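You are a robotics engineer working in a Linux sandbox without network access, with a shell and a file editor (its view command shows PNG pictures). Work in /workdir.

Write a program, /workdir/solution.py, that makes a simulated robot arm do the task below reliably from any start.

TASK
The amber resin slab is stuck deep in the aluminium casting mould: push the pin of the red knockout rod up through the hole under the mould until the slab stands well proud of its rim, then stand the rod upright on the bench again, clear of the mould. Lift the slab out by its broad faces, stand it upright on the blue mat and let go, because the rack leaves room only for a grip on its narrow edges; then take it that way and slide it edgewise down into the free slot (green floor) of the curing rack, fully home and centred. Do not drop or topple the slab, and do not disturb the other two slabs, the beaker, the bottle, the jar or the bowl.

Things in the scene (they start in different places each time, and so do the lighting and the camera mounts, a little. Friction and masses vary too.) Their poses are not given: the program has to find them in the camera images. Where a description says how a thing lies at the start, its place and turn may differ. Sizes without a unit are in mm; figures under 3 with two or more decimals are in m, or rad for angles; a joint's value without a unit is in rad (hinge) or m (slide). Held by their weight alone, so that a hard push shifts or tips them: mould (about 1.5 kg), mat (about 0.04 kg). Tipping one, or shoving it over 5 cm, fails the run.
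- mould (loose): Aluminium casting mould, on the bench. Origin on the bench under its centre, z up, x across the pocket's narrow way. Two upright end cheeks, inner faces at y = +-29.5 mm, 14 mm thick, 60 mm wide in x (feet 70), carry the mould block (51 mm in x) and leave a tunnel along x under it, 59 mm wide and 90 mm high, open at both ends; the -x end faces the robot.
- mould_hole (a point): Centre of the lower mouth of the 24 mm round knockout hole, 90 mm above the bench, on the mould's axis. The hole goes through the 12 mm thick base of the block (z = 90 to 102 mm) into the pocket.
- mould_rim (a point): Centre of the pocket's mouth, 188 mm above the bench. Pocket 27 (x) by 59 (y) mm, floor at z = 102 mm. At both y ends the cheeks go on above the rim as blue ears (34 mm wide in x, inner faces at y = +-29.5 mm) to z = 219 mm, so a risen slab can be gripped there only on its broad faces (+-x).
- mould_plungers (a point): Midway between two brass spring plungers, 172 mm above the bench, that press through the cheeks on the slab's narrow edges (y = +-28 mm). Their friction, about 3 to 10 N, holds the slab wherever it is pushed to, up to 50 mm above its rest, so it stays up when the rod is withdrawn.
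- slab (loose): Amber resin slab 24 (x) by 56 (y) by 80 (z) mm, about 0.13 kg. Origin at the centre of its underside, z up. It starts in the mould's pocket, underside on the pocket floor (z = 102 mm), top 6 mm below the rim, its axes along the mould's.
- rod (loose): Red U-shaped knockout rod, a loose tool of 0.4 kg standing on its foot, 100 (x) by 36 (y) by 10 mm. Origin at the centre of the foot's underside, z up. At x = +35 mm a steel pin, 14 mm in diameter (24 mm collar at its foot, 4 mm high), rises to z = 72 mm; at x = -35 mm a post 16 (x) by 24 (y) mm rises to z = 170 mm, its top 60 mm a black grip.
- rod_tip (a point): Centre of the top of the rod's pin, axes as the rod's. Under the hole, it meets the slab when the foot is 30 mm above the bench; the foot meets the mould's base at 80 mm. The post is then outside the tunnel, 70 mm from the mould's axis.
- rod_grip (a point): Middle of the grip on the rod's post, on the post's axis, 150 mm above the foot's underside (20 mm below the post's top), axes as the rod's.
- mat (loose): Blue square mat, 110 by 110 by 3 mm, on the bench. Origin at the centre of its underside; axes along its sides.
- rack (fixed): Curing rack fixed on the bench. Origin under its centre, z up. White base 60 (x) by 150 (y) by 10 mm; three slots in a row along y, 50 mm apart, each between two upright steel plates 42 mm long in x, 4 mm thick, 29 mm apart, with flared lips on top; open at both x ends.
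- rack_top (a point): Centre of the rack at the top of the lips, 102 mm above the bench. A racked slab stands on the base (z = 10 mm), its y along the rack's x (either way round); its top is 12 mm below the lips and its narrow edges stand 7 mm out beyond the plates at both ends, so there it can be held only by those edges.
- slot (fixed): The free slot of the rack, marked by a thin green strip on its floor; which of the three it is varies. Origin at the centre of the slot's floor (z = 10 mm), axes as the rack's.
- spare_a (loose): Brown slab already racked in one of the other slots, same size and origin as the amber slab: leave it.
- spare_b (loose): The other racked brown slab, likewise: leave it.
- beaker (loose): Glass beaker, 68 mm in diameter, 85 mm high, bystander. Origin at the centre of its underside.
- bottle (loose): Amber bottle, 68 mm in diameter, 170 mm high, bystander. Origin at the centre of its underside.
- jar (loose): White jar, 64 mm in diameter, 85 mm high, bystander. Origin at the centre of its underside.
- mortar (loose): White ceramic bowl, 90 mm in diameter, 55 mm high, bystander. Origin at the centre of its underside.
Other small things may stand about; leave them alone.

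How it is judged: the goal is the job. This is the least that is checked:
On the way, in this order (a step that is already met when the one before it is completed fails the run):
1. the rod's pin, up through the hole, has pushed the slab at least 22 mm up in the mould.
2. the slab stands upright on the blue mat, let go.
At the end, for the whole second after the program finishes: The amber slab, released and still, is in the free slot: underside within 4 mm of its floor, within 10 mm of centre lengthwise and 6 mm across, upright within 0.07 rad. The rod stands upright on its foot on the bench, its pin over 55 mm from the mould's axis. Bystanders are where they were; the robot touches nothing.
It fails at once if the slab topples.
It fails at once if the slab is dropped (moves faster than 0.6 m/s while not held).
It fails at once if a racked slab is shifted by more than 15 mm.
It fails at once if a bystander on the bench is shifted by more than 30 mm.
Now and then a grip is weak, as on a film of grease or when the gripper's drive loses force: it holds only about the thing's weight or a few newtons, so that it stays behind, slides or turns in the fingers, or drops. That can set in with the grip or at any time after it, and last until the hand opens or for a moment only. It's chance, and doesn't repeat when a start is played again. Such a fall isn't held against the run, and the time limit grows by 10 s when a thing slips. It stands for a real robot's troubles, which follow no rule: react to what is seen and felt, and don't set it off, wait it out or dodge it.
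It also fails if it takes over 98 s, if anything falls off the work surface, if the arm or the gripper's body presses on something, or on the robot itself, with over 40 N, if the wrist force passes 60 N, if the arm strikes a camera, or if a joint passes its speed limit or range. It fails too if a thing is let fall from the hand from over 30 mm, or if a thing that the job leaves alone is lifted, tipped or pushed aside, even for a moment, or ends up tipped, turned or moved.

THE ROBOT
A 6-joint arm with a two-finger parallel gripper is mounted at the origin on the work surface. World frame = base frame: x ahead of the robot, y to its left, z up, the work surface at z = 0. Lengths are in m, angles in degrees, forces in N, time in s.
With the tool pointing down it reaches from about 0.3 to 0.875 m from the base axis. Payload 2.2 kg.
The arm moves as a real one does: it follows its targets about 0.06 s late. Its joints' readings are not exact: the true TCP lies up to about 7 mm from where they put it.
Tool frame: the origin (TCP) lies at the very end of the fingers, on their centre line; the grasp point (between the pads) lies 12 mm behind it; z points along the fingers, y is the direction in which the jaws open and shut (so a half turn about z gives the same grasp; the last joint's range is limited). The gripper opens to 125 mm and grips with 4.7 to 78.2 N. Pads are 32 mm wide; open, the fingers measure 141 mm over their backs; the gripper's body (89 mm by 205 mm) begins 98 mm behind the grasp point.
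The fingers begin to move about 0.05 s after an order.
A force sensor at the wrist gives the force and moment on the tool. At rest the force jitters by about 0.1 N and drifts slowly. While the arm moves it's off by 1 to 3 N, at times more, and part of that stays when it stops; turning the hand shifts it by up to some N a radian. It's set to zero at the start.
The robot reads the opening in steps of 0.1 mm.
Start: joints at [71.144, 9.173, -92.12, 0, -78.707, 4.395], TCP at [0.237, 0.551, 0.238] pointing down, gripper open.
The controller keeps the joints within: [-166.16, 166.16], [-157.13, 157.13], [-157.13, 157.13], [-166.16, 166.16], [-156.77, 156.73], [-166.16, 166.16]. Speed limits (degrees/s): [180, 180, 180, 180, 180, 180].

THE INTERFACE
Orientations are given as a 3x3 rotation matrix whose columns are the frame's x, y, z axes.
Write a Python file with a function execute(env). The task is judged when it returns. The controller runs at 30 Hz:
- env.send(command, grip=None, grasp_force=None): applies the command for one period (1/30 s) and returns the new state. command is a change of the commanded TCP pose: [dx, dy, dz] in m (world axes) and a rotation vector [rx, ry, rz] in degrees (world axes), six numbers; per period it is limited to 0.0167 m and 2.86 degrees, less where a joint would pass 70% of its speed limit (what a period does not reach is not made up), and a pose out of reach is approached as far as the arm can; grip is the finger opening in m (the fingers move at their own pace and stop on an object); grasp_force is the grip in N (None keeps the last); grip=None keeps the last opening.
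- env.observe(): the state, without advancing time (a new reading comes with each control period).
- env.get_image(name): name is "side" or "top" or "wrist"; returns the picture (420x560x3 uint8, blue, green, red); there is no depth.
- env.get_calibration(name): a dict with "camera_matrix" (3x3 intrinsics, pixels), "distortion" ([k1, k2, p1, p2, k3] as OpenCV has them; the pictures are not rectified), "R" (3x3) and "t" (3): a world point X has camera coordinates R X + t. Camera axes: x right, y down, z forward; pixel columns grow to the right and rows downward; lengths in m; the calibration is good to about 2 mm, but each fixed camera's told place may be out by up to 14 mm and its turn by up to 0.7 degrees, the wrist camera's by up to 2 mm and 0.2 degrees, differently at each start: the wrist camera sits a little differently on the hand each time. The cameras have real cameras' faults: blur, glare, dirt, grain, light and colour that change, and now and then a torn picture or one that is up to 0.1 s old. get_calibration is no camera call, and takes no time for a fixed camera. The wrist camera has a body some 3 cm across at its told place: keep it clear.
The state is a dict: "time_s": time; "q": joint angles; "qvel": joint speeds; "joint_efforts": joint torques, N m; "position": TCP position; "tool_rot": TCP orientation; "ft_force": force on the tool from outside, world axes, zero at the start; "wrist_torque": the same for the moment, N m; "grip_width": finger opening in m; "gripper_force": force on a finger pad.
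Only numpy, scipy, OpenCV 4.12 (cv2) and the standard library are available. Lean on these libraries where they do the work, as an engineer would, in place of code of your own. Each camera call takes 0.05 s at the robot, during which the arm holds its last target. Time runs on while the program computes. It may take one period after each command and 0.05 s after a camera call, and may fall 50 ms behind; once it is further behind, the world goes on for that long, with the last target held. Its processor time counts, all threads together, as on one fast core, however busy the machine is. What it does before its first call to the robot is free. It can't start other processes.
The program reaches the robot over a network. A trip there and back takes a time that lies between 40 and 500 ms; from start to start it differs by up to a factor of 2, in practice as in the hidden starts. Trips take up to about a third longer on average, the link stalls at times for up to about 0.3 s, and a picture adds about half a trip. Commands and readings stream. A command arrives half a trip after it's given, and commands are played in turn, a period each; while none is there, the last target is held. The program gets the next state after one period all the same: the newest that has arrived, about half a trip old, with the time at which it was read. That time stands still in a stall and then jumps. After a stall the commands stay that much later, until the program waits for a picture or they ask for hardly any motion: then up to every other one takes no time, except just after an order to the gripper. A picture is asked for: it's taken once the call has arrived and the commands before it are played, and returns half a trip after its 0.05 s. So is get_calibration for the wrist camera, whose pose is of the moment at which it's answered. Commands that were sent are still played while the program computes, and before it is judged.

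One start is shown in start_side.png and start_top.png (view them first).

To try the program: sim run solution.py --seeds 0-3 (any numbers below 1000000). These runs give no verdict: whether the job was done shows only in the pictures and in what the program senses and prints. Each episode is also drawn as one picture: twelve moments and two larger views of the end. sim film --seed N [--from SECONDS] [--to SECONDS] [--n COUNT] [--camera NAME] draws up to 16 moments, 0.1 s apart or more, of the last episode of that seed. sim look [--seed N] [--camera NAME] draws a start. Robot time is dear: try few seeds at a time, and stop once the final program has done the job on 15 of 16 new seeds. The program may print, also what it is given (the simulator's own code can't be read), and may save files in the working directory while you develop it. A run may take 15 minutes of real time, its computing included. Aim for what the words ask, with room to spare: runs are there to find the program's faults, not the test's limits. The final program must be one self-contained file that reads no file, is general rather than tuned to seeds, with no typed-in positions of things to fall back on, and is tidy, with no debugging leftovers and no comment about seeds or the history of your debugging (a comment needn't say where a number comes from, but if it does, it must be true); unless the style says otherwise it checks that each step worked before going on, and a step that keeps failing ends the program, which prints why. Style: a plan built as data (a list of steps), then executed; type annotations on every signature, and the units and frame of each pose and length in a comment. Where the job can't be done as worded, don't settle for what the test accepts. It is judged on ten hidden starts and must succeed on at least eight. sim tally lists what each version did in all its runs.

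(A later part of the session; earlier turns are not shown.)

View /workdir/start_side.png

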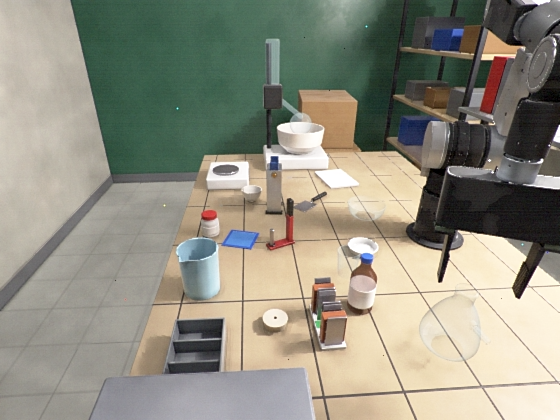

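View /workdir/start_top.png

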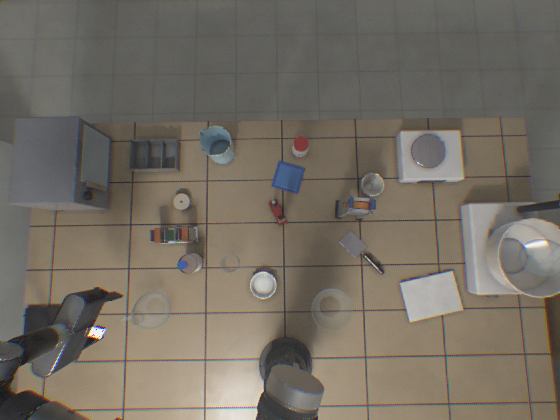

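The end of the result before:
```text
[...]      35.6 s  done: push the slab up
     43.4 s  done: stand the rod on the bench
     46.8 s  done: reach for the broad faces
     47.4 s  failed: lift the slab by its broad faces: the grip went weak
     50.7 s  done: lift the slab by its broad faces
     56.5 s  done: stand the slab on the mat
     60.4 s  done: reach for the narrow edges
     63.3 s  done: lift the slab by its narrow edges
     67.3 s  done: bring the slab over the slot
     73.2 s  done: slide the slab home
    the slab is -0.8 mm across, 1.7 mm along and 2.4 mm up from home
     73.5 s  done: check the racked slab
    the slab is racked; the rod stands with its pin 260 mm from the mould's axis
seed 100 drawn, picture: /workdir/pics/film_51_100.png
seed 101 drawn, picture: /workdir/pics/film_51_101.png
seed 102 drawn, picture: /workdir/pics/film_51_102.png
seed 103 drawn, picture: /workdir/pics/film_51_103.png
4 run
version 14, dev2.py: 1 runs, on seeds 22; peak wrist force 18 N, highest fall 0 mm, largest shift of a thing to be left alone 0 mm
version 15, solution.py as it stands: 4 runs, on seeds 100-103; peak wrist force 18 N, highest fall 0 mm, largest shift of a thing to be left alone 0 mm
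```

```bash
cd /workdir && sim run solution.py --seeds 104-109 | tee log_f2.txt | grep -v "done: "; sim tally | tail -1
```

```text
seed 104: ran (64.12 s, 1.47 s of it while the program computed)
  peaks (forces smoothed over 0.04 s; joint_speed as a share of its limit): {'wrist_N': 10.37, 'joint_speed': 0.47}
  printed:
    the slab is -0.3 mm across, 0.6 mm along and 1.0 mm up from home
    the slab is racked; the rod stands with its pin 189 mm from the mould's axis
seed 105: ran (63.78 s, 1.39 s of it while the program computed)
  peaks (forces smoothed over 0.04 s; joint_speed as a share of its limit): {'wrist_N': 14.65, 'joint_speed': 0.43}
  printed:
    the slab is -0.2 mm across, 0.5 mm along and 1.5 mm up from home
    the slab is racked; the rod stands with its pin 133 mm from the mould's axis
seed 106: ran (76.7 s, 1.89 s of it while the program computed)
  peaks (forces smoothed over 0.04 s; joint_speed as a share of its limit): {'wrist_N': 12.31, 'joint_speed': 0.44}
  printed:
     16.0 s  failed: lift the rod: the rod has slipped in the fingers
     24.1 s  failed: bring the pin under the hole: the rod has slipped in the fingers
     48.8 s  failed: lift the slab by its broad faces: the grip went weak
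    the slab is -0.6 mm across, 0.1 mm along and 0.4 mm up from home
    the slab is racked; the rod stands with its pin 120 mm from the mould's axis
seed 107: ran (68.4 s, 1.62 s of it while the program computed)
  peaks (forces smoothed over 0.04 s; joint_speed as a share of its limit): {'wrist_N': 11.75, 'joint_speed': 0.46}
  printed:
     39.1 s  failed: lift the slab by its broad faces: the slab has slipped in the fingers
    the slab is 0.1 mm across, 1.1 mm along and 0.7 mm up from home
    the slab is racked; the rod stands with its pin 196 mm from the mould's axis
seed 108: ran (67.37 s, 1.57 s of it while the program computed)
  peaks (forces smoothed over 0.04 s; joint_speed as a share of its limit): {'wrist_N': 13.37, 'joint_speed': 0.44}
  printed:
    the slab is -1.3 mm across, 0.1 mm along and -0.9 mm up from home
    the slab is racked; the rod stands with its pin 305 mm from the mould's axis
seed 109: ran (62.33 s, 1.86 s of it while the program computed)
  peaks (forces smoothed over 0.04 s; joint_speed as a share of its limit): {'wrist_N': 13.43, 'joint_speed': 0.46}
  printed:
    the slab is -1.5 mm across, -0.2 mm along and -0.5 mm up from home
    the slab is racked; the rod stands with its pin 178 mm from the mould's axis
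seed 104 drawn, picture: /workdir/pics/film_57_104.png
seed 105 drawn, picture: /workdir/pics/film_57_105.png
seed 106 drawn, picture: /workdir/pics/film_57_106.png
seed 107 drawn, picture: /workdir/pics/film_57_107.png
seed 108 drawn, picture: /workdir/pics/film_57_108.png
seed 109 drawn, picture: /workdir/pics/film_57_109.png
6 run
version 15, solution.py as it stands: 10 runs, on seeds 100-109; peak wrist force 18 N, highest fall 0 mm, largest shift of a thing to be left alone 0 mm
```

```bash
cd /workdir && sim run solution.py --seeds 110-115 | tee log_f3.txt | grep -v "done: "; sim tally | tail -1
```

```text
seed 110: ran (45.89 s, 1.18 s of it while the program computed)
  peaks (forces smoothed over 0.04 s; joint_speed as a share of its limit): {'wrist_N': 14.03, 'joint_speed': 0.47}
  printed:
     16.3 s  failed: lift the rod: the rod has slipped in the fingers
     21.9 s  failed: lift the rod: the rod has slipped in the fingers
     27.4 s  failed: lift the rod: the rod has slipped in the fingers
     33.3 s  failed: lift the rod: the rod has slipped in the fingers
     38.8 s  failed: lift the rod: the rod has slipped in the fingers
     44.4 s  failed: lift the rod: the rod has slipped in the fingers
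    giving up: 'lift the rod' keeps failing
seed 111: ran (68.74 s, 1.59 s of it while the program computed)
  peaks (forces smoothed over 0.04 s; joint_speed as a share of its limit): {'wrist_N': 13.52, 'joint_speed': 0.41}
  printed:
     16.0 s  failed: lift the rod: the rod has slipped in the fingers
    the slab is -0.5 mm across, 0.1 mm along and 0.7 mm up from home
    the slab is racked; the rod stands with its pin 207 mm from the mould's axis
seed 112: ran (51.7 s, 1.39 s of it while the program computed)
  peaks (forces smoothed over 0.04 s; joint_speed as a share of its limit): {'wrist_N': 11.66, 'joint_speed': 0.42}
  printed:
     14.8 s  failed: lift the rod: the grip went weak
     21.7 s  failed: bring the pin under the hole: the rod has slipped in the fingers
     27.5 s  failed: lift the rod: the rod has slipped in the fingers
     33.1 s  failed: lift the rod: the rod has slipped in the fingers
     38.9 s  failed: lift the rod: the rod has slipped in the fingers
     44.7 s  failed: lift the rod: the rod has slipped in the fingers
     50.3 s  failed: lift the rod: the rod has slipped in the fingers
    giving up: 'lift the rod' keeps failing
seed 113: ran (64.78 s, 1.53 s of it while the program computed)
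  peaks (forces smoothed over 0.04 s; joint_speed as a share of its limit): {'wrist_N': 13.42, 'joint_speed': 0.43}
  printed:
    the slab is -0.5 mm across, 0.3 mm along and 1.2 mm up from home
    the slab is racked; the rod stands with its pin 213 mm from the mould's axis
seed 114: ran (74.83 s, 1.79 s of it while the program computed)
  peaks (forces smoothed over 0.04 s; joint_speed as a share of its limit): {'wrist_N': 16.73, 'joint_speed': 0.43}
  printed:
     16.9 s  failed: lift the rod: the grip went weak
    the slab is -1.3 mm across, 0.3 mm along and 0.5 mm up from home
    the slab is racked; the rod stands with its pin 400 mm from the mould's axis
seed 115: ran (73.13 s, 1.26 s of it while the program computed)
  peaks (forces smoothed over 0.04 s; joint_speed as a share of its limit): {'wrist_N': 10.79, 'joint_speed': 0.44}
  printed:
     42.0 s  failed: lift the slab by its broad faces: the grip went weak
     56.0 s  failed: lift the slab by its narrow edges: the grip went weak
    the slab is -0.4 mm across, 0.7 mm along and 1.6 mm up from home
    the slab is racked; the rod stands with its pin 434 mm from the mould's axis
seed 110 drawn, picture: /workdir/pics/film_63_110.png
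seed 111 drawn, picture: /workdir/pics/film_63_111.png
seed 112 drawn, picture: /workdir/pics/film_63_112.png
seed 113 drawn, picture: /workdir/pics/film_63_113.png
seed 114 drawn, picture: /workdir/pics/film_63_114.png
seed 115 drawn, picture: /workdir/pics/film_63_115.png
6 run
version 15, solution.py as it stands: 16 runs, on seeds 100-115; peak wrist force 18 N, highest fall 0 mm, largest shift of a thing to be left alone 0 mm
```

```bash
cd /workdir && cat a_vision.py b_arm.py c_job.py z_dev.py > dev2.py && cat >> dev2.py <<'EOF'
MOST_FAILURES=1
PLAN[:]=PLAN[:5]
EOF
sim run dev2.py --seeds 110,112,106,111; cat show.py
```

```text
seed 110: ran (23.9 s, 1.37 s of it while the program computed)
  peaks (forces smoothed over 0.04 s; joint_speed as a share of its limit): {'wrist_N': 12.49, 'joint_speed': 0.47}
  printed:
    KEY 31235
         5.3 racks [(0.8, 0.29, 0.57), (0.6, 0.27, 0.55), (0.98, 0.4, 0.8)]
         5.3 survey [538. -53.   0.   0.   0.   9.] [685. -80.   0.   0.   0.   0.] [441.52 120.01   0.     0.     0.    -1.09] [625.15 209.85   0.     0.     0.    -1.02]
      5.3 s  done: survey the bench
      9.9 s  done: measure the mould
     14.8 s  done: reach for the rod
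         15.6 rod in hand [-0.23 -0.02 -0.16  0.02 -0.03  0.03]
         16.7 rod held [-0.    0.93 -3.96  0.1  -0.   -0.  ]
     16.7 s  failed: lift the rod: the rod has slipped in the fingers
         19.3 down [-0.11 -0.4  -3.93  0.    0.    0.  ]
         21.3 rod in hand [-0.08  0.84 -0.33  0.07 -0.08 -0.1 ]
         22.4 rod held [ 0.05  1.29 -3.41  0.18  0.   -0.  ]
     22.4 s  failed: lift the rod: the rod has slipped in the fingers
    giving up: 'lift the rod' keeps failing
seed 112: ran (23.42 s, 0.97 s of it while the program computed)
  peaks (forces smoothed over 0.04 s; joint_speed as a share of its limit): {'wrist_N': 9.21, 'joint_speed': 0.42}
  printed:
    KEY 17439
         5.5 racks [(0.98, 0.4, 0.74), (0.63, 0.3, 0.54), (0.79, 0.31, 0.55)]
         5.5 survey [598. 103.   0.   0.   0.   3.] [ 565. -185.    0.    0.    0.  -12.] [498.05 -30.08   0.     0.     0.    -4.39] [517.3  295.43   0.     0.     0.     6.82]
      5.5 s  done: survey the bench
      9.7 s  done: measure the mould
     14.2 s  done: reach for the rod
         15.1 rod in hand [-0.07  0.19 -0.14  0.02 -0.01  0.26]
         16.3 rod held [-0.07  0.76 -4.36  0.09 -0.   -0.  ]
     16.3 s  failed: lift the rod: the rod has slipped in the fingers
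         18.9 down [-0.03 -0.18 -3.9  -0.    0.    0.  ]
         20.7 rod in hand [ 0.    0.18 -0.59  0.03 -0.03  0.23]
         22.0 rod held [ 0.02  0.78 -4.23  0.14 -0.   -0.  ]
     22.0 s  failed: lift the rod: the rod has slipped in the fingers
    giving up: 'lift the rod' keeps failing
seed 106: ran (21.23 s, 1.07 s of it while the program computed)
  peaks (forces smoothed over 0.04 s; joint_speed as a share of its limit): {'wrist_N': 7.41, 'joint_speed': 0.44}
  printed:
    KEY 33031
         5.6 racks [(1.12, 0.48, 0.78), (0.73, 0.35, 0.54), (0.91, 0.39, 0.64)]
         5.6 survey [583. 124.   0.   0.   0. -15.] [ 589. -152.    0.    0.    0.    0.] [459.37 -64.96   0.     0.     0.   -22.03] [517.53 337.31   0.     0.     0.     6.65]
      5.6 s  done: survey the bench
      9.7 s  done: measure the mould
     14.0 s  done: reach for the rod
         14.8 rod in hand [-0.28 -0.08 -0.36  0.01 -0.03 -0.05]
         16.0 rod held [ 0.08  0.13 -1.13  0.04  0.   -0.  ]
     16.0 s  done: lift the rod
         16.0 way [ 494.5  -152.28   32.      0.      0.     -0.22]
         18.4 rod held [ 0.1   0.2  -1.15  0.06  0.   -0.  ]
     19.7 s  done: bring the pin under the hole
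    the slab is racked and the rod stands clear
seed 111: ran (23.12 s, 1.4 s of it while the program computed)
  peaks (forces smoothed over 0.04 s; joint_speed as a share of its limit): {'wrist_N': 11.16, 'joint_speed': 0.41}
  printed:
    KEY 5456
         5.4 racks [(1.06, 0.46, 0.85), (0.66, 0.3, 0.55), (0.83, 0.35, 0.63)]
         5.4 survey [607.  79.   0.   0.   0.  15.] [ 670. -242.    0.    0.    0.    6.] [545.93 -57.61   0.     0.     0.     6.23] [470.73 248.01   0.     0.     0.   -10.9 ]
      5.4 s  done: survey the bench
      9.8 s  done: measure the mould
     14.4 s  done: reach for the rod
         15.1 rod in hand [ 0.21 -0.03 -0.09 -0.01 -0.03  0.4 ]
         16.2 rod held [-0.11  0.91 -4.65  0.19 -0.   -0.  ]
     16.2 s  failed: lift the rod: the rod has slipped in the fingers
         18.8 down [ 0.03 -0.35 -4.62  0.   -0.   -0.  ]
         20.5 rod in hand [ 0.31  0.72 -0.44  0.   -0.04  0.74]
         21.7 rod held [-0.19  1.11 -3.88  0.15 -0.   -0.  ]
     21.7 s  failed: lift the rod: the rod has slipped in the fingers
    giving up: 'lift the rod' keeps failing
seed 106 drawn, picture: /workdir/pics/film_67_106.png
seed 110 drawn, picture: /workdir/pics/film_67_110.png
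seed 111 drawn, picture: /workdir/pics/film_67_111.png
seed 112 drawn, picture: /workdir/pics/film_67_112.png
4 run
from dv import *
import sys
def loadr(key):
    L=pickle.load(open(f'd/r_{key}.pkl','rb'))
    for f in L['fits']:
        f['views']=[View(np.float32(v[0]),*v[1:]) for v in f['views']];f['shape']=Shape(*f['shape']);f['bl']=Shape(f['bl'])
    return L
def plot(L,t0,t1,name='f.png'):
    T=np.array([s['time_s'] for p,s in L['tgt']]);k=(T>=t0)&(T<=t1)
    G=lambda f:np.array([f(p,s) for p,s in L['tgt']])[k]
    panels=[('force',G(lambda p,s:s['ft_force'])),('torque',G(lambda p,s:s['wrist_torque'])),('z mm',G(lambda p,s:[s['position'][2]*1e3,p[2,3]*1e3])),('err mm',G(lambda p,s:np.clip((s['position']-p[:3,3])*1e3,-5,5))),('width,gforce',G(lambda p,s:[s['grip_width']*1e3,s['gripper_force']]))]
    W,H=1700,220;out=[]
    for n,Y in panels:
        im=np.full((H,W,3),255,np.uint8);lo,hi=Y.min(),Y.max()+1e-6;X=lambda t:((t-t0)/(t1-t0)*(W-60)+55)
        for t in np.arange(np.ceil(t0),t1,max(1,(t1-t0)//25)): cv2.line(im,(int(X(t)),0),(int(X(t)),H),(225,)*3);cv2.putText(im,'%d'%t,(int(X(t)),H-3),0,.4,(0,0,0))
        for y in np.linspace(lo,hi,6): r=int(H-15-(y-lo)/(hi-lo)*(H-30));cv2.line(im,(50,r),(W,r),(225,)*3);cv2.putText(im,'%.2f'%y,(0,r),0,.4,(0,0,0))
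        for j in range(Y.shape[1]): cv2.polylines(im,[np.c_[X(T[k]),H-15-(Y[:,j]-lo)/(hi-lo)*(H-30)].astype(np.int32)],False,[(0,0,255),(0,160,0),(255,0,0)][j])
        cv2.putText(im,n,(60,14),0,.5,(0,0,0));out.append(im)
    cv2.imwrite(name,np.vstack(out))
if __name__=='__main__':
    L=loadr(sys.argv[1]);t0,t1=(float(sys.argv[2]),float(sys.argv[3])) if len(sys.argv)>2 else (0,L['tgt'][-1][1]['time_s']+2)
    ims=[draw(f['views'][-1],f['shape'],f['pose'],z=1.6,size=220,bl=f['bl']+f['views'][-1].fingers(),txt='%.1f sup %.2f'%(f['t'],f['sup'])) for f in L['fits'][1:] if t0<=f['t']<=t1]
    if ims: tile(ims,5,'m.png')
    plot(L,t0,t1)
```

```bash
cd /workdir && cat dv.py | head -40; cat > t3.py <<'EOF'
from show import *
import glob
def v(p): return np.r_[p[:3,3]*1e3,Rotation.from_matrix(p[:3,:3]).as_rotvec(degrees=True)]
np.set_printoptions(precision=2,suppress=True,linewidth=170)
for key in (31235,17439,5456,33031):
    L=loadr(key); print('KEY',key)
    for f in L['fits']:
        if f['t']<6 and f is not L['fits'][0]: continue
        if f['sup']>0.6 or f is L['fits'][0]: print('%.1f'%f['t'],len(f['views']),f['spread'],v(f['pose']),'%.2f'%f['sup'], v(inverse(f['guess'])@f['pose'])[:3])
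EOF
python3 t3.py; python3 show.py 31235 13 23
```

View /workdir/f.png

View /workdir/m.png

```text
from a_vision import *
import pickle,time
np.set_printoptions(precision=2,suppress=True,linewidth=170)
def mk(s):
    c=s['cal'];K=c['camera_matrix'];E=np.eye(4);E[:3,:3]=c['R'];E[:3,3]=c['t']
    T=np.eye(4);T[:3,:3]=s['st']['tool_rot'];T[:3,3]=s['st']['position']
    return View(cv2.undistort(s['im'],K,c['distortion']).astype(np.float32),K,inverse(E),T,s['st']['grip_width'])
def draw(v,shape,pose,z=3,size=200,bl=None,txt=''):
    P,_=shape.outline;W=apply(pose,P);k=v.sees(W,shape.placed(pose)+(v.fingers() if bl is None else bl));u=v.project(W)
    c=u[k].mean(0) if k.any() else np.array([280,200]);x0=int(np.clip(c[0]-size/2,0,560-size));y0=int(np.clip(c[1]-size/2,0,420-size))
    im=v.image[y0:y0+size,x0:x0+size];im=np.clip(im*min(2,150/np.median(im)),0,255).astype(np.uint8)
    im=cv2.resize(im,None,fx=z,fy=z,interpolation=cv2.INTER_CUBIC)
    for p in u[k]: cv2.circle(im,tuple((((p-(x0,y0)+.5)*z-.5)*4).round().astype(int)),4,(255,0,255),-1,shift=2)
    cv2.putText(im,txt,(5,18),0,.55,(0,0,255),2)
    return im
def tile(ims,n,name):
    while len(ims)%n: ims.append(ims[0]*0)
    cv2.imwrite(name,np.vstack([np.hstack(ims[i:i+n]) for i in range(0,len(ims),n)]))
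def vec(p): return np.r_[p[:3,3]*1e3,Rotation.from_matrix(p[:3,:3]).as_rotvec(degrees=True)]
F=['11052','33111','30091','20004','-17276','30824']
def load(): return [pickle.load(open(f'd/p2_{f}.pkl','rb')) for f in F]
KEY 31235
5.3 3 (3, 3, 2, 0, 0, 0) [-1.05  0.19 -0.83  0.    0.    0.  ] 0.99 [-1.05  0.19 -0.83]
8.7 1 (10, 10, 4, 0, 0, 8) [684.25 -83.82   0.03   0.     0.     0.89] 0.93 [-0.75 -3.82  0.03]
9.9 2 (2, 2, 5, 0, 0, 2) [683.93 -84.    -1.17   0.     0.     1.28] 0.91 [-0.32 -0.17 -1.2 ]
12.3 1 (10, 10, 4, 0, 0, 8) [443.19 120.06  -0.53   0.     0.    -0.69] 0.88 [ 1.66  0.07 -0.53]
13.8 2 (2, 2, 5, 0, 0, 2) [443.07 120.2    0.2    0.     0.    -0.57] 0.84 [-0.11  0.14  0.73]
15.6 1 (3, 3, 0, 0, 0, 4) [442.57 119.92   0.2    0.     0.    -0.57] 0.93 [-0.5  -0.28  0.  ]
16.7 1 (1, 0.5, 4, 0, 0.3, 0) [ 407.63  120.65  157.54 -126.6   127.94    0.07] 0.82 [-0.27  0.05  0.88]
16.7 1 (1, 0.5, 4, 0, 0.3, 0) [ 407.69  121.09  154.45 -126.57  127.91    0.13] 0.84 [-0.71 -0.   -3.04]
20.2 1 (8, 8, 0, 0, 0, 4) [443.86 119.69   0.2    0.     0.    -0.52] 0.83 [ 1.02 -1.41  0.  ]
21.3 1 (3, 3, 0, 0, 0, 4) [442.92 119.67   0.2    0.     0.    -0.67] 0.86 [-0.94 -0.03  0.  ]
22.4 1 (1, 0.5, 4, 0, 0.3, 0) [ 408.63  120.25  157.38 -126.59  127.87    0.13] 0.77 [-0.57  0.04  1.06]
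22.4 1 (1, 0.5, 4, 0, 0.3, 0) [ 408.73  120.58  155.03 -126.56  127.84    0.19] 0.81 [-0.9  -0.06 -3.59]
KEY 17439
5.5 3 (3, 3, 2, 0, 0, 0) [ 0.43  1.36 -0.31  0.    0.    0.  ] 0.97 [ 0.43  1.36 -0.31]
8.6 1 (10, 10, 4, 0, 0, 8) [ 564.93 -185.64   -0.51    0.      0.    -12.61] 0.93 [ 0.06 -0.64 -0.51]
9.7 2 (2, 2, 5, 0, 0, 2) [ 564.5  -185.64   -0.88    0.      0.    -12.49] 0.93 [-0.41 -0.1  -0.37]
11.8 1 (10, 10, 4, 0, 0, 8) [493.34 -29.91  -1.15   0.     0.    -4.44] 0.91 [-4.7  -0.19 -1.15]
13.2 2 (2, 2, 5, 0, 0, 2) [493.19 -29.8   -0.17   0.     0.    -4.45] 0.90 [-0.16  0.1   0.98]
15.1 1 (3, 3, 0, 0, 0, 4) [492.94 -29.65  -0.17   0.     0.    -4.22] 0.80 [-0.26  0.13  0.  ]
16.3 1 (1, 0.5, 4, 0, 0.3, 0) [ 457.96  -26.84  156.63 -122.2   132.14    0.02] 0.81 [-0.27  0.11  1.46]
16.3 1 (1, 0.5, 4, 0, 0.3, 0) [ 458.02  -26.54  153.73 -122.18  132.12    0.07] 0.86 [-0.57  0.07 -2.64]
19.6 1 (8, 8, 0, 0, 0, 4) [493.9  -30.01  -0.17   0.     0.    -4.49] 0.79 [ 0.86 -1.11  0.  ]
20.7 1 (3, 3, 0, 0, 0, 4) [493.51 -30.04  -0.17   0.     0.    -4.28] 0.81 [-0.38 -0.05  0.  ]
22.0 1 (1, 0.5, 4, 0, 0.3, 0) [ 458.91  -27.17  156.49 -122.12  132.2     0.  ] 0.84 [-0.24  0.01  1.63]
22.0 1 (1, 0.5, 4, 0, 0.3, 0) [ 458.97  -26.94  153.89 -122.07  132.14    0.12] 0.86 [-0.47 -0.02 -2.77]
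KEY 5456
5.4 3 (3, 3, 2, 0, 0, 0) [-0.35  0.61 -0.16  0.    0.    0.  ] 0.98 [-0.35  0.61 -0.16]
8.7 1 (10, 10, 4, 0, 0, 8) [ 669.66 -242.79   -0.15    0.      0.      5.8 ] 0.87 [-0.42 -0.75 -0.15]
9.8 2 (2, 2, 5, 0, 0, 2) [ 668.91 -242.9    -1.1     0.      0.      5.7 ] 0.87 [-0.75 -0.04 -0.95]
11.9 1 (10, 10, 4, 0, 0, 8) [542.36 -58.07   0.75   0.     0.     6.22] 0.85 [-3.6  -0.07  0.75]
13.4 2 (2, 2, 5, 0, 0, 2) [540.91 -58.31   0.05   0.     0.     6.45] 0.93 [-1.46 -0.08 -0.7 ]
15.1 1 (3, 3, 0, 0, 0, 4) [540.87 -58.35   0.05   0.     0.     6.83] 0.88 [-0.05 -0.03  0.  ]
16.2 1 (1, 0.5, 4, 0, 0.3, 0) [ 505.65  -62.19  156.53 -134.16  119.91    0.17] 0.90 [-0.2   0.1   1.81]
16.2 1 (1, 0.5, 4, 0, 0.3, 0) [ 505.59  -61.9   153.7  -134.12  119.88    0.25] 0.90 [-0.49  0.12 -2.35]
16.2 1 (1, 0.5, 4, 0, 0.3, 0) [ 505.54  -62.03  146.84 -134.17  119.92    0.14] 0.64 [-0.36  0.19 -2.5 ]
19.5 1 (8, 8, 0, 0, 0, 4) [542.3  -58.91   0.05   0.     0.     7.29] 0.85 [ 1.21 -1.64  0.  ]
20.5 1 (3, 3, 0, 0, 0, 4) [542.08 -58.33   0.05   0.     0.     8.01] 0.90 [-0.15  0.6   0.  ]
21.7 1 (1, 0.5, 4, 0, 0.3, 0) [ 507.14  -63.13  157.58 -135.03  118.95    0.15] 0.92 [-0.32  0.1   0.81]
21.7 1 (1, 0.5, 4, 0, 0.3, 0) [ 506.97  -62.68  154.51 -135.01  118.93    0.2 ] 0.94 [-0.78  0.2  -3.12]
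21.7 1 (1, 0.5, 4, 0, 0.3, 0) [ 507.01  -62.91  147.82 -135.02  118.94    0.17] 0.62 [-0.55  0.19 -3.43]
KEY 33031
5.6 3 (3, 3, 2, 0, 0, 0) [ 0.13  0.29 -0.34  0.    0.    0.  ] 0.99 [ 0.13  0.29 -0.34]
8.5 1 (10, 10, 4, 0, 0, 8) [ 588.75 -152.87   -1.81    0.      0.     -0.14] 0.88 [-0.25 -0.87 -1.81]
9.7 2 (2, 2, 5, 0, 0, 2) [ 588.5  -152.64   -2.84    0.      0.     -0.22] 0.86 [-0.25  0.23 -1.03]
11.5 1 (10, 10, 4, 0, 0, 8) [456.17 -64.32   0.21   0.     0.   -22.5 ] 0.96 [-3.21 -0.6   0.21]
13.0 2 (2, 2, 5, 0, 0, 2) [455.77 -64.22  -0.73   0.     0.   -22.55] 0.91 [-0.41 -0.07 -0.94]
14.8 1 (3, 3, 0, 0, 0, 4) [455.29 -64.35  -0.73   0.     0.   -22.63] 0.90 [-0.39 -0.29  0.  ]
16.0 1 (1, 0.5, 4, 0, 0.3, 0) [423.2  -50.99 156.46 -99.91 149.73   0.06] 0.90 [-0.03 -0.08  1.13]
16.0 1 (1, 0.5, 4, 0, 0.3, 0) [423.45 -50.61 154.13 -99.88 149.69   0.11] 0.91 [-0.49 -0.17 -3.55]
16.0 1 (1, 0.5, 4, 0, 0.3, 0) [423.39 -50.49 145.89 -99.89 149.7    0.1 ] 0.72 [-0.57 -0.06 -2.3 ]
16.0 1 (1, 0.5, 4, 0, 0.3, 0) [423.47 -50.01 140.12 -99.83 149.62   0.2 ] 0.66 [-1.05  0.04 -3.54]
18.4 1 (1, 0.5, 4, 0, 0.3, 0) [ 487.11 -152.76  147.86  121.86 -122.32  -10.62] 0.88 [-0.08 -0.1   1.15]
18.4 1 (1, 0.5, 4, 0, 0.3, 0) [ 486.37 -152.12  143.7   121.91 -122.4   -10.77] 0.84 [-0.71 -0.09 -1.63]
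18.4 1 (1, 0.5, 4, 0, 0.3, 0) [ 485.25 -152.23  137.14  121.88 -122.35  -10.68] 0.63 [-0.61 -0.11 -1.97]
18.4 1 (1, 0.5, 4, 0, 0.3, 0) [ 484.17 -151.81  131.38  121.91 -122.4   -10.78] 0.64 [-1.03 -0.04 -3.11]
18.4 1 (1, 0.5, 4, 0, 0.3, 0) [ 481.14 -152.91  114.56  121.84 -122.29  -10.55] 0.64 [ 0.06  0.04 -0.02]
```

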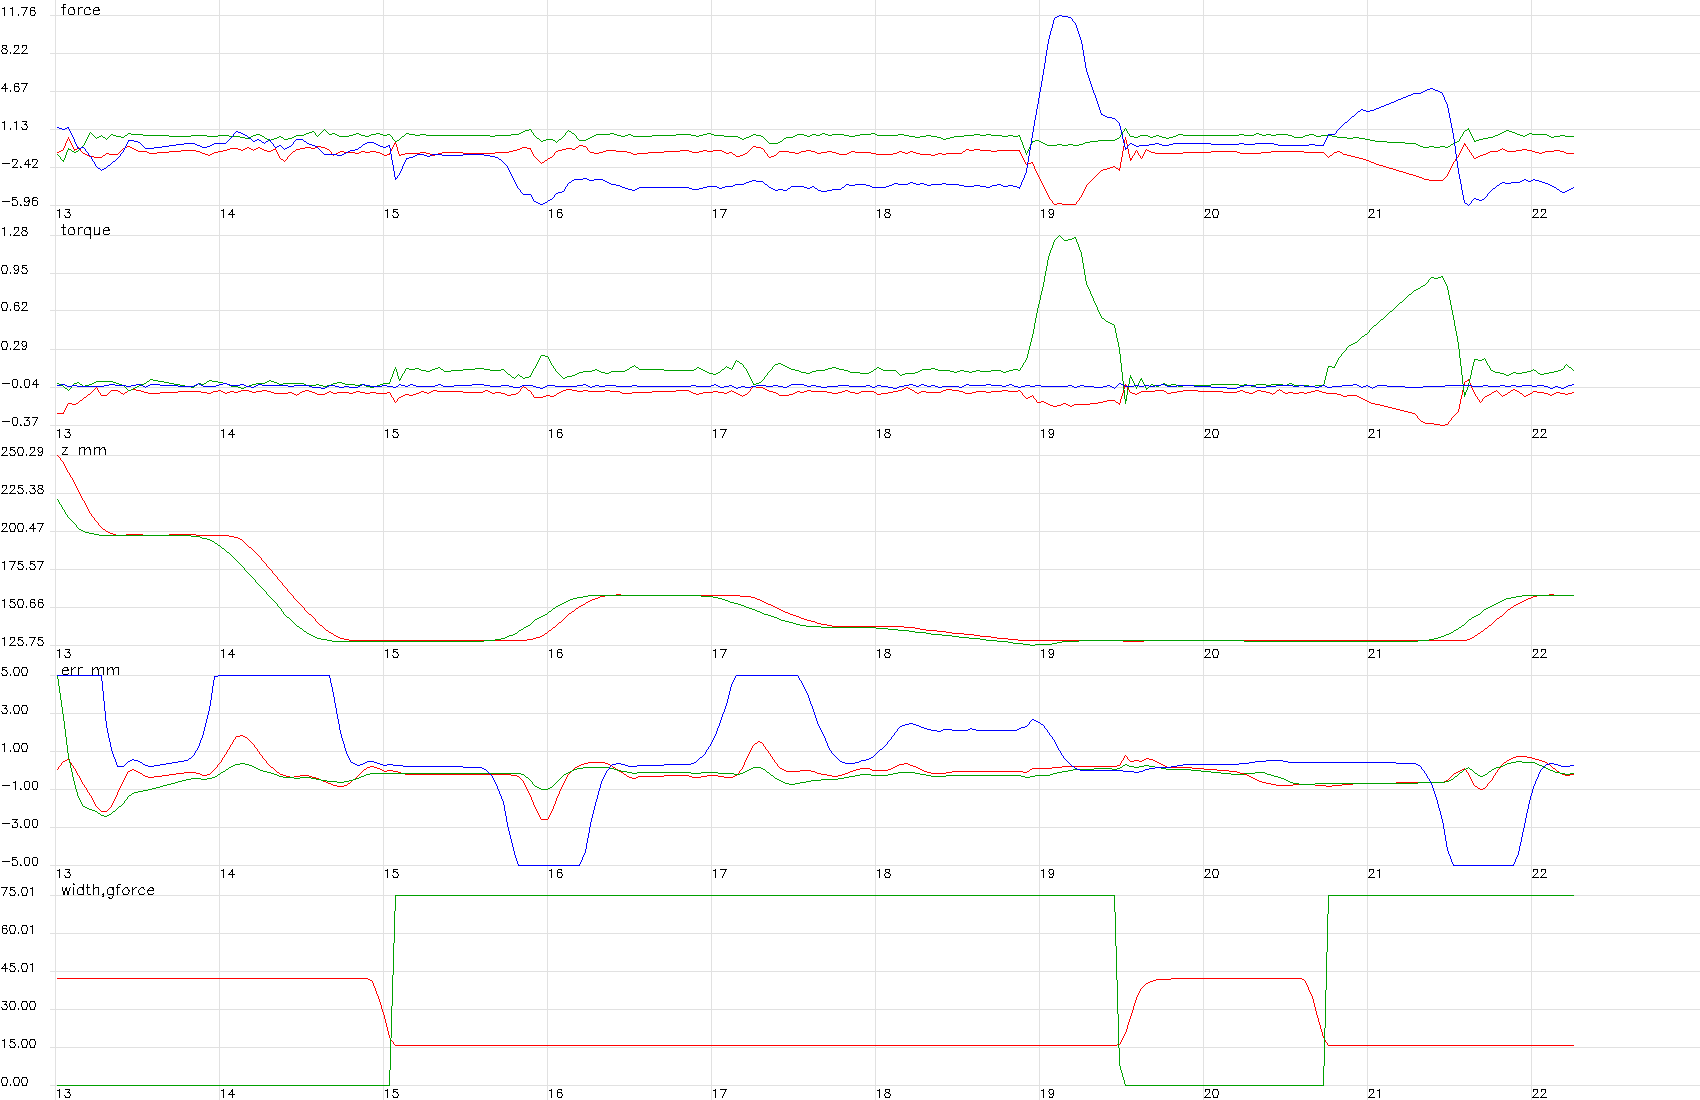

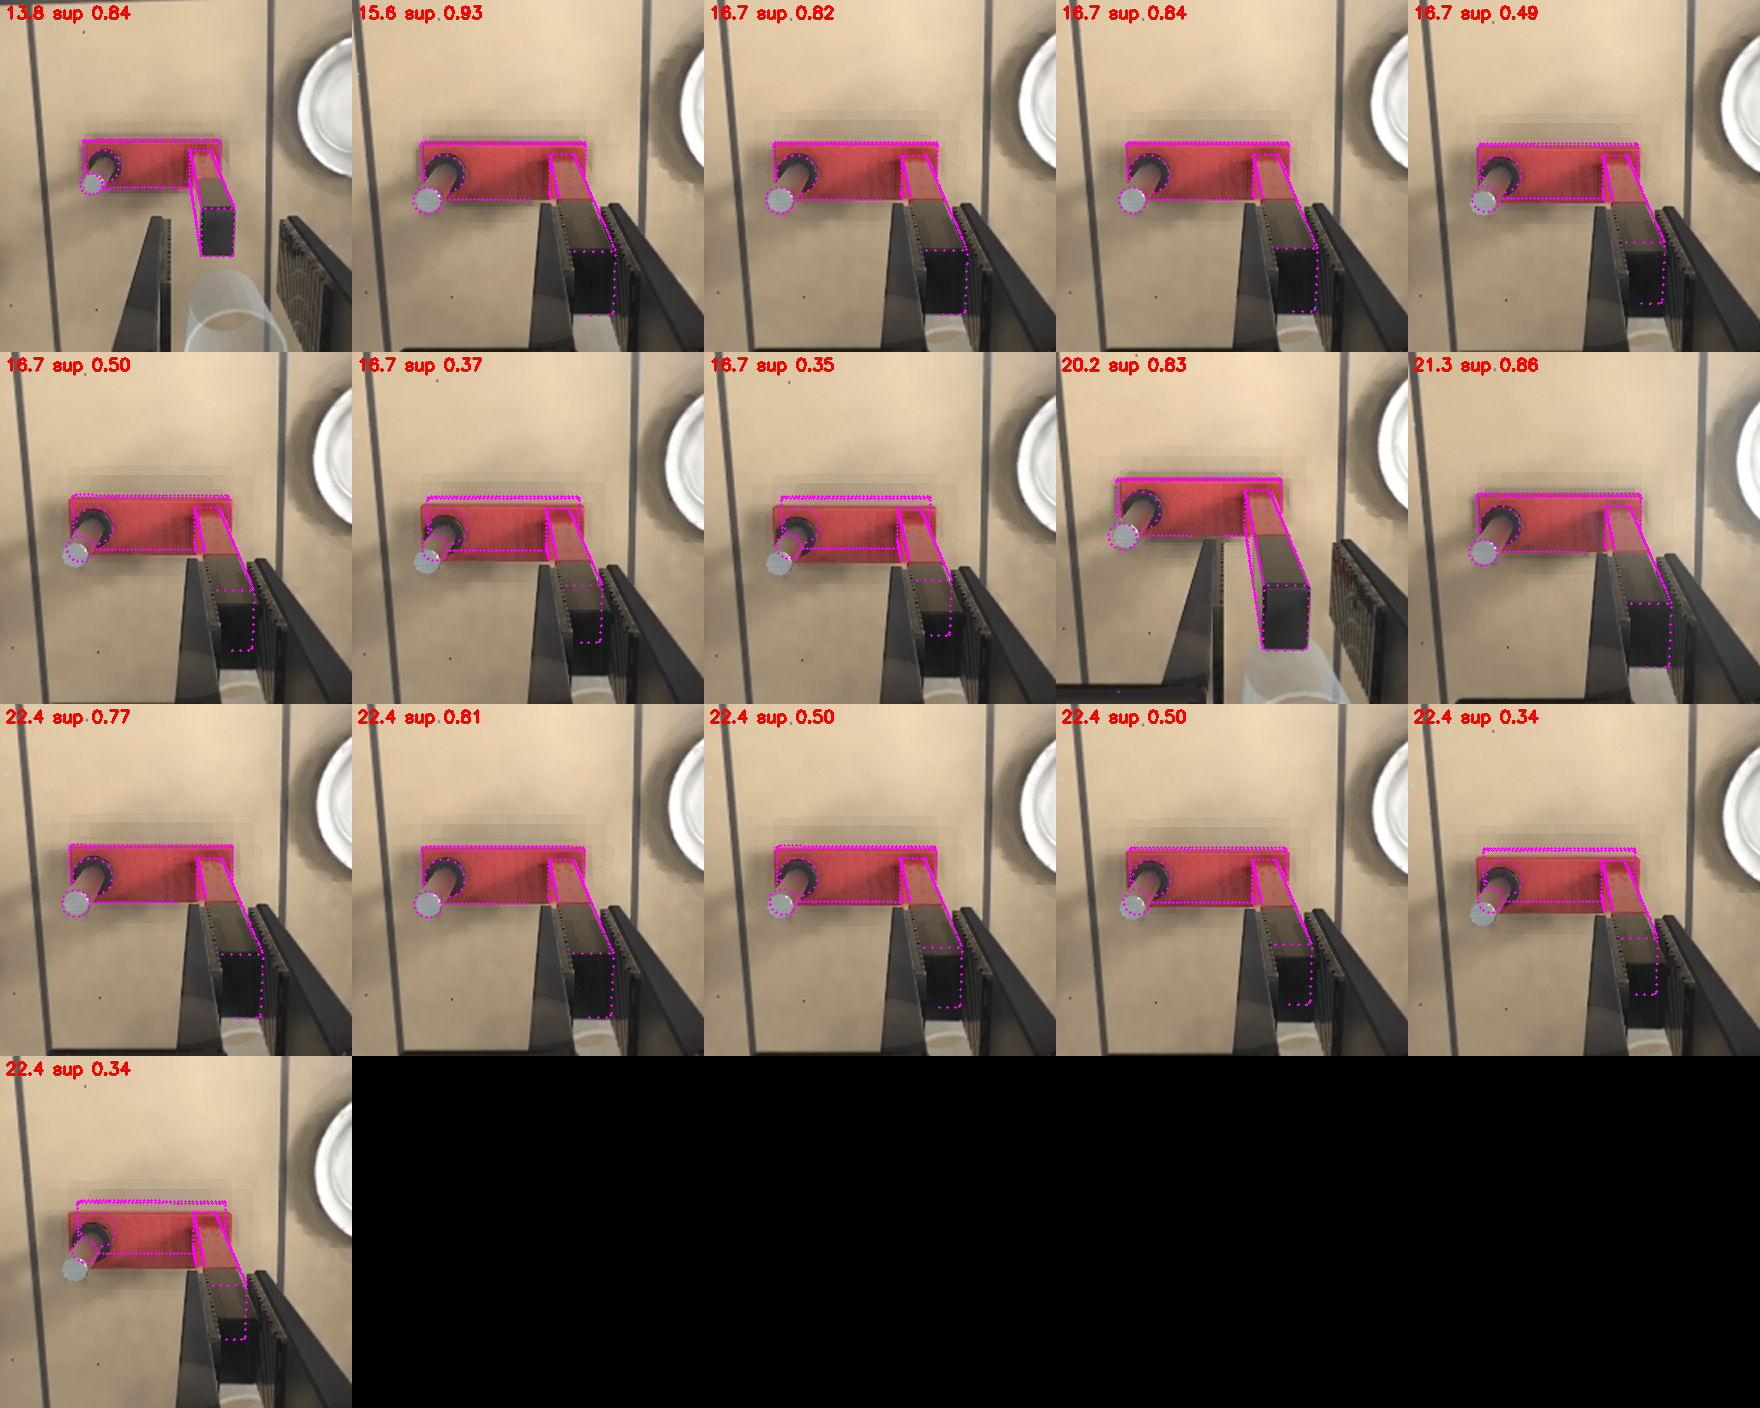

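```bash
cd /workdir && cat > t4.py <<'EOF'
from show import *
import glob,itertools,os
for fn in sorted(glob.glob('d/r_*.pkl'),key=os.path.getmtime):
    key=fn[4:-4]
    try: L=loadr(key)
    except Exception as e: print(key,'x');continue
    F=[f for f in L['fits'] if tuple(f['spread'])==(1,0.5,4,0,0.3,0)]
    out=[]
    for t,g in itertools.groupby(F,key=lambda f:id(f['views'][0].image) and f['t']):
        g=list(g); base=g[0]['guess']; name='rod' if len(g[0]['shape'].edges)>12 else 'slab'
        fits=[fit_shape(f['views'],f['shape'],f['guess'],f['spread'],f['bl']) for f in g]
        z=[(inverse(base)@f.pose)[2,3]*1e3 for f in fits]; b=int(np.argmax([f.quality for f in fits]))
        out.append('%s@%.0f z0=%.1f(s%.2f)%s'%(name,t,z[0],fits[0].support,'' if b==0 else ' BEST %.1f x%.2f'%(z[b],fits[b].quality/fits[0].quality)))
    if out: print(key,' | '.join(out))
EOF
python3 t4.py
```

```text
30091 slab@39 z0=0.0(s0.81) | slab@43 z0=1.4(s0.92) | slab@51 z0=2.8(s0.97) BEST 3.6 x1.02 | slab@56 z0=-0.2(s0.91)
11487 slab@38 z0=0.8(s0.92) | slab@43 z0=1.1(s0.71) BEST 6.0 x1.07 | slab@52 z0=3.0(s0.88) BEST 3.9 x1.01 | slab@57 z0=-0.6(s0.88)
-10744 slab@40 z0=0.6(s0.93) | slab@45 z0=1.6(s0.88) | slab@53 z0=0.5(s0.79) BEST 4.2 x1.06 | slab@58 z0=-0.7(s0.97)
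31104 slab@39 z0=0.6(s0.85) | slab@43 z0=0.8(s0.90) | slab@51 z0=3.0(s0.89) BEST 3.8 x1.01 | slab@56 z0=-0.2(s0.92) BEST 0.9 x1.00 | slab@68 z0=1.1(s0.97) | slab@72 z0=1.2(s0.95)
-1503 slab@42 z0=0.2(s0.94) | slab@48 z0=0.5(s0.93) | slab@56 z0=2.3(s0.75) BEST 3.5 x1.01 | slab@61 z0=-0.4(s0.94)
23129 slab@40 z0=1.0(s0.93) | slab@45 z0=1.5(s0.70) | slab@53 z0=2.6(s0.94) | slab@59 z0=0.1(s0.88)
9510 slab@39 z0=0.6(s0.79) | slab@43 z0=0.7(s0.83) | slab@51 z0=0.4(s0.88) | slab@56 z0=0.2(s0.96)
20004 slab@39 z0=-0.1(s0.88) | slab@44 z0=-0.0(s0.75) | slab@52 z0=0.3(s0.99) | slab@57 z0=1.0(s0.92)
31080 slab@39 z0=0.4(s0.73) | slab@44 z0=0.2(s0.86) | slab@53 z0=0.1(s0.97) | slab@57 z0=0.5(s0.94)
31440 slab@40 z0=0.2(s0.91) | slab@45 z0=1.3(s0.82) | slab@54 z0=0.5(s0.74) | slab@60 z0=-0.3(s0.91)
17256 slab@40 z0=0.6(s0.82) | slab@44 z0=0.7(s0.84) | slab@53 z0=0.4(s0.97) | slab@58 z0=0.3(s0.97)
30824 slab@46 z0=0.6(s0.70) | slab@51 z0=0.6(s0.94) | slab@59 z0=0.6(s0.81) | slab@64 z0=1.1(s0.78) BEST 2.7 x1.01
-2895 rod@16 z0=0.8(s0.79) | rod@18 z0=0.6(s0.80) | slab@35 z0=1.3(s0.75) | slab@39 z0=1.0(s0.82) | slab@52 z0=-1.0(s0.91) | slab@56 z0=-1.2(s0.85) | slab@61 z0=-1.3(s0.86)
31287 rod@16 z0=0.1(s0.68) | rod@20 z0=-0.5(s0.76) | rod@37 z0=0.4(s0.82) | slab@57 z0=0.6(s0.92) | slab@61 z0=1.1(s0.89) | slab@73 z0=-0.0(s0.96) | slab@78 z0=0.2(s0.92) BEST 2.5 x1.01
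33031 rod@16 z0=1.1(s0.90) | rod@18 z0=1.1(s0.88)
5456 rod@16 z0=1.8(s0.90) BEST 4.6 x1.01 | rod@22 z0=0.8(s0.92) BEST 3.9 x1.03
31235 rod@17 z0=0.9(s0.82) BEST 4.0 x1.01 | rod@22 z0=1.1(s0.77) BEST 3.4 x1.00
17439 rod@16 z0=1.5(s0.81) BEST 4.4 x1.02 | rod@22 z0=1.6(s0.84) BEST 4.2 x1.00
```

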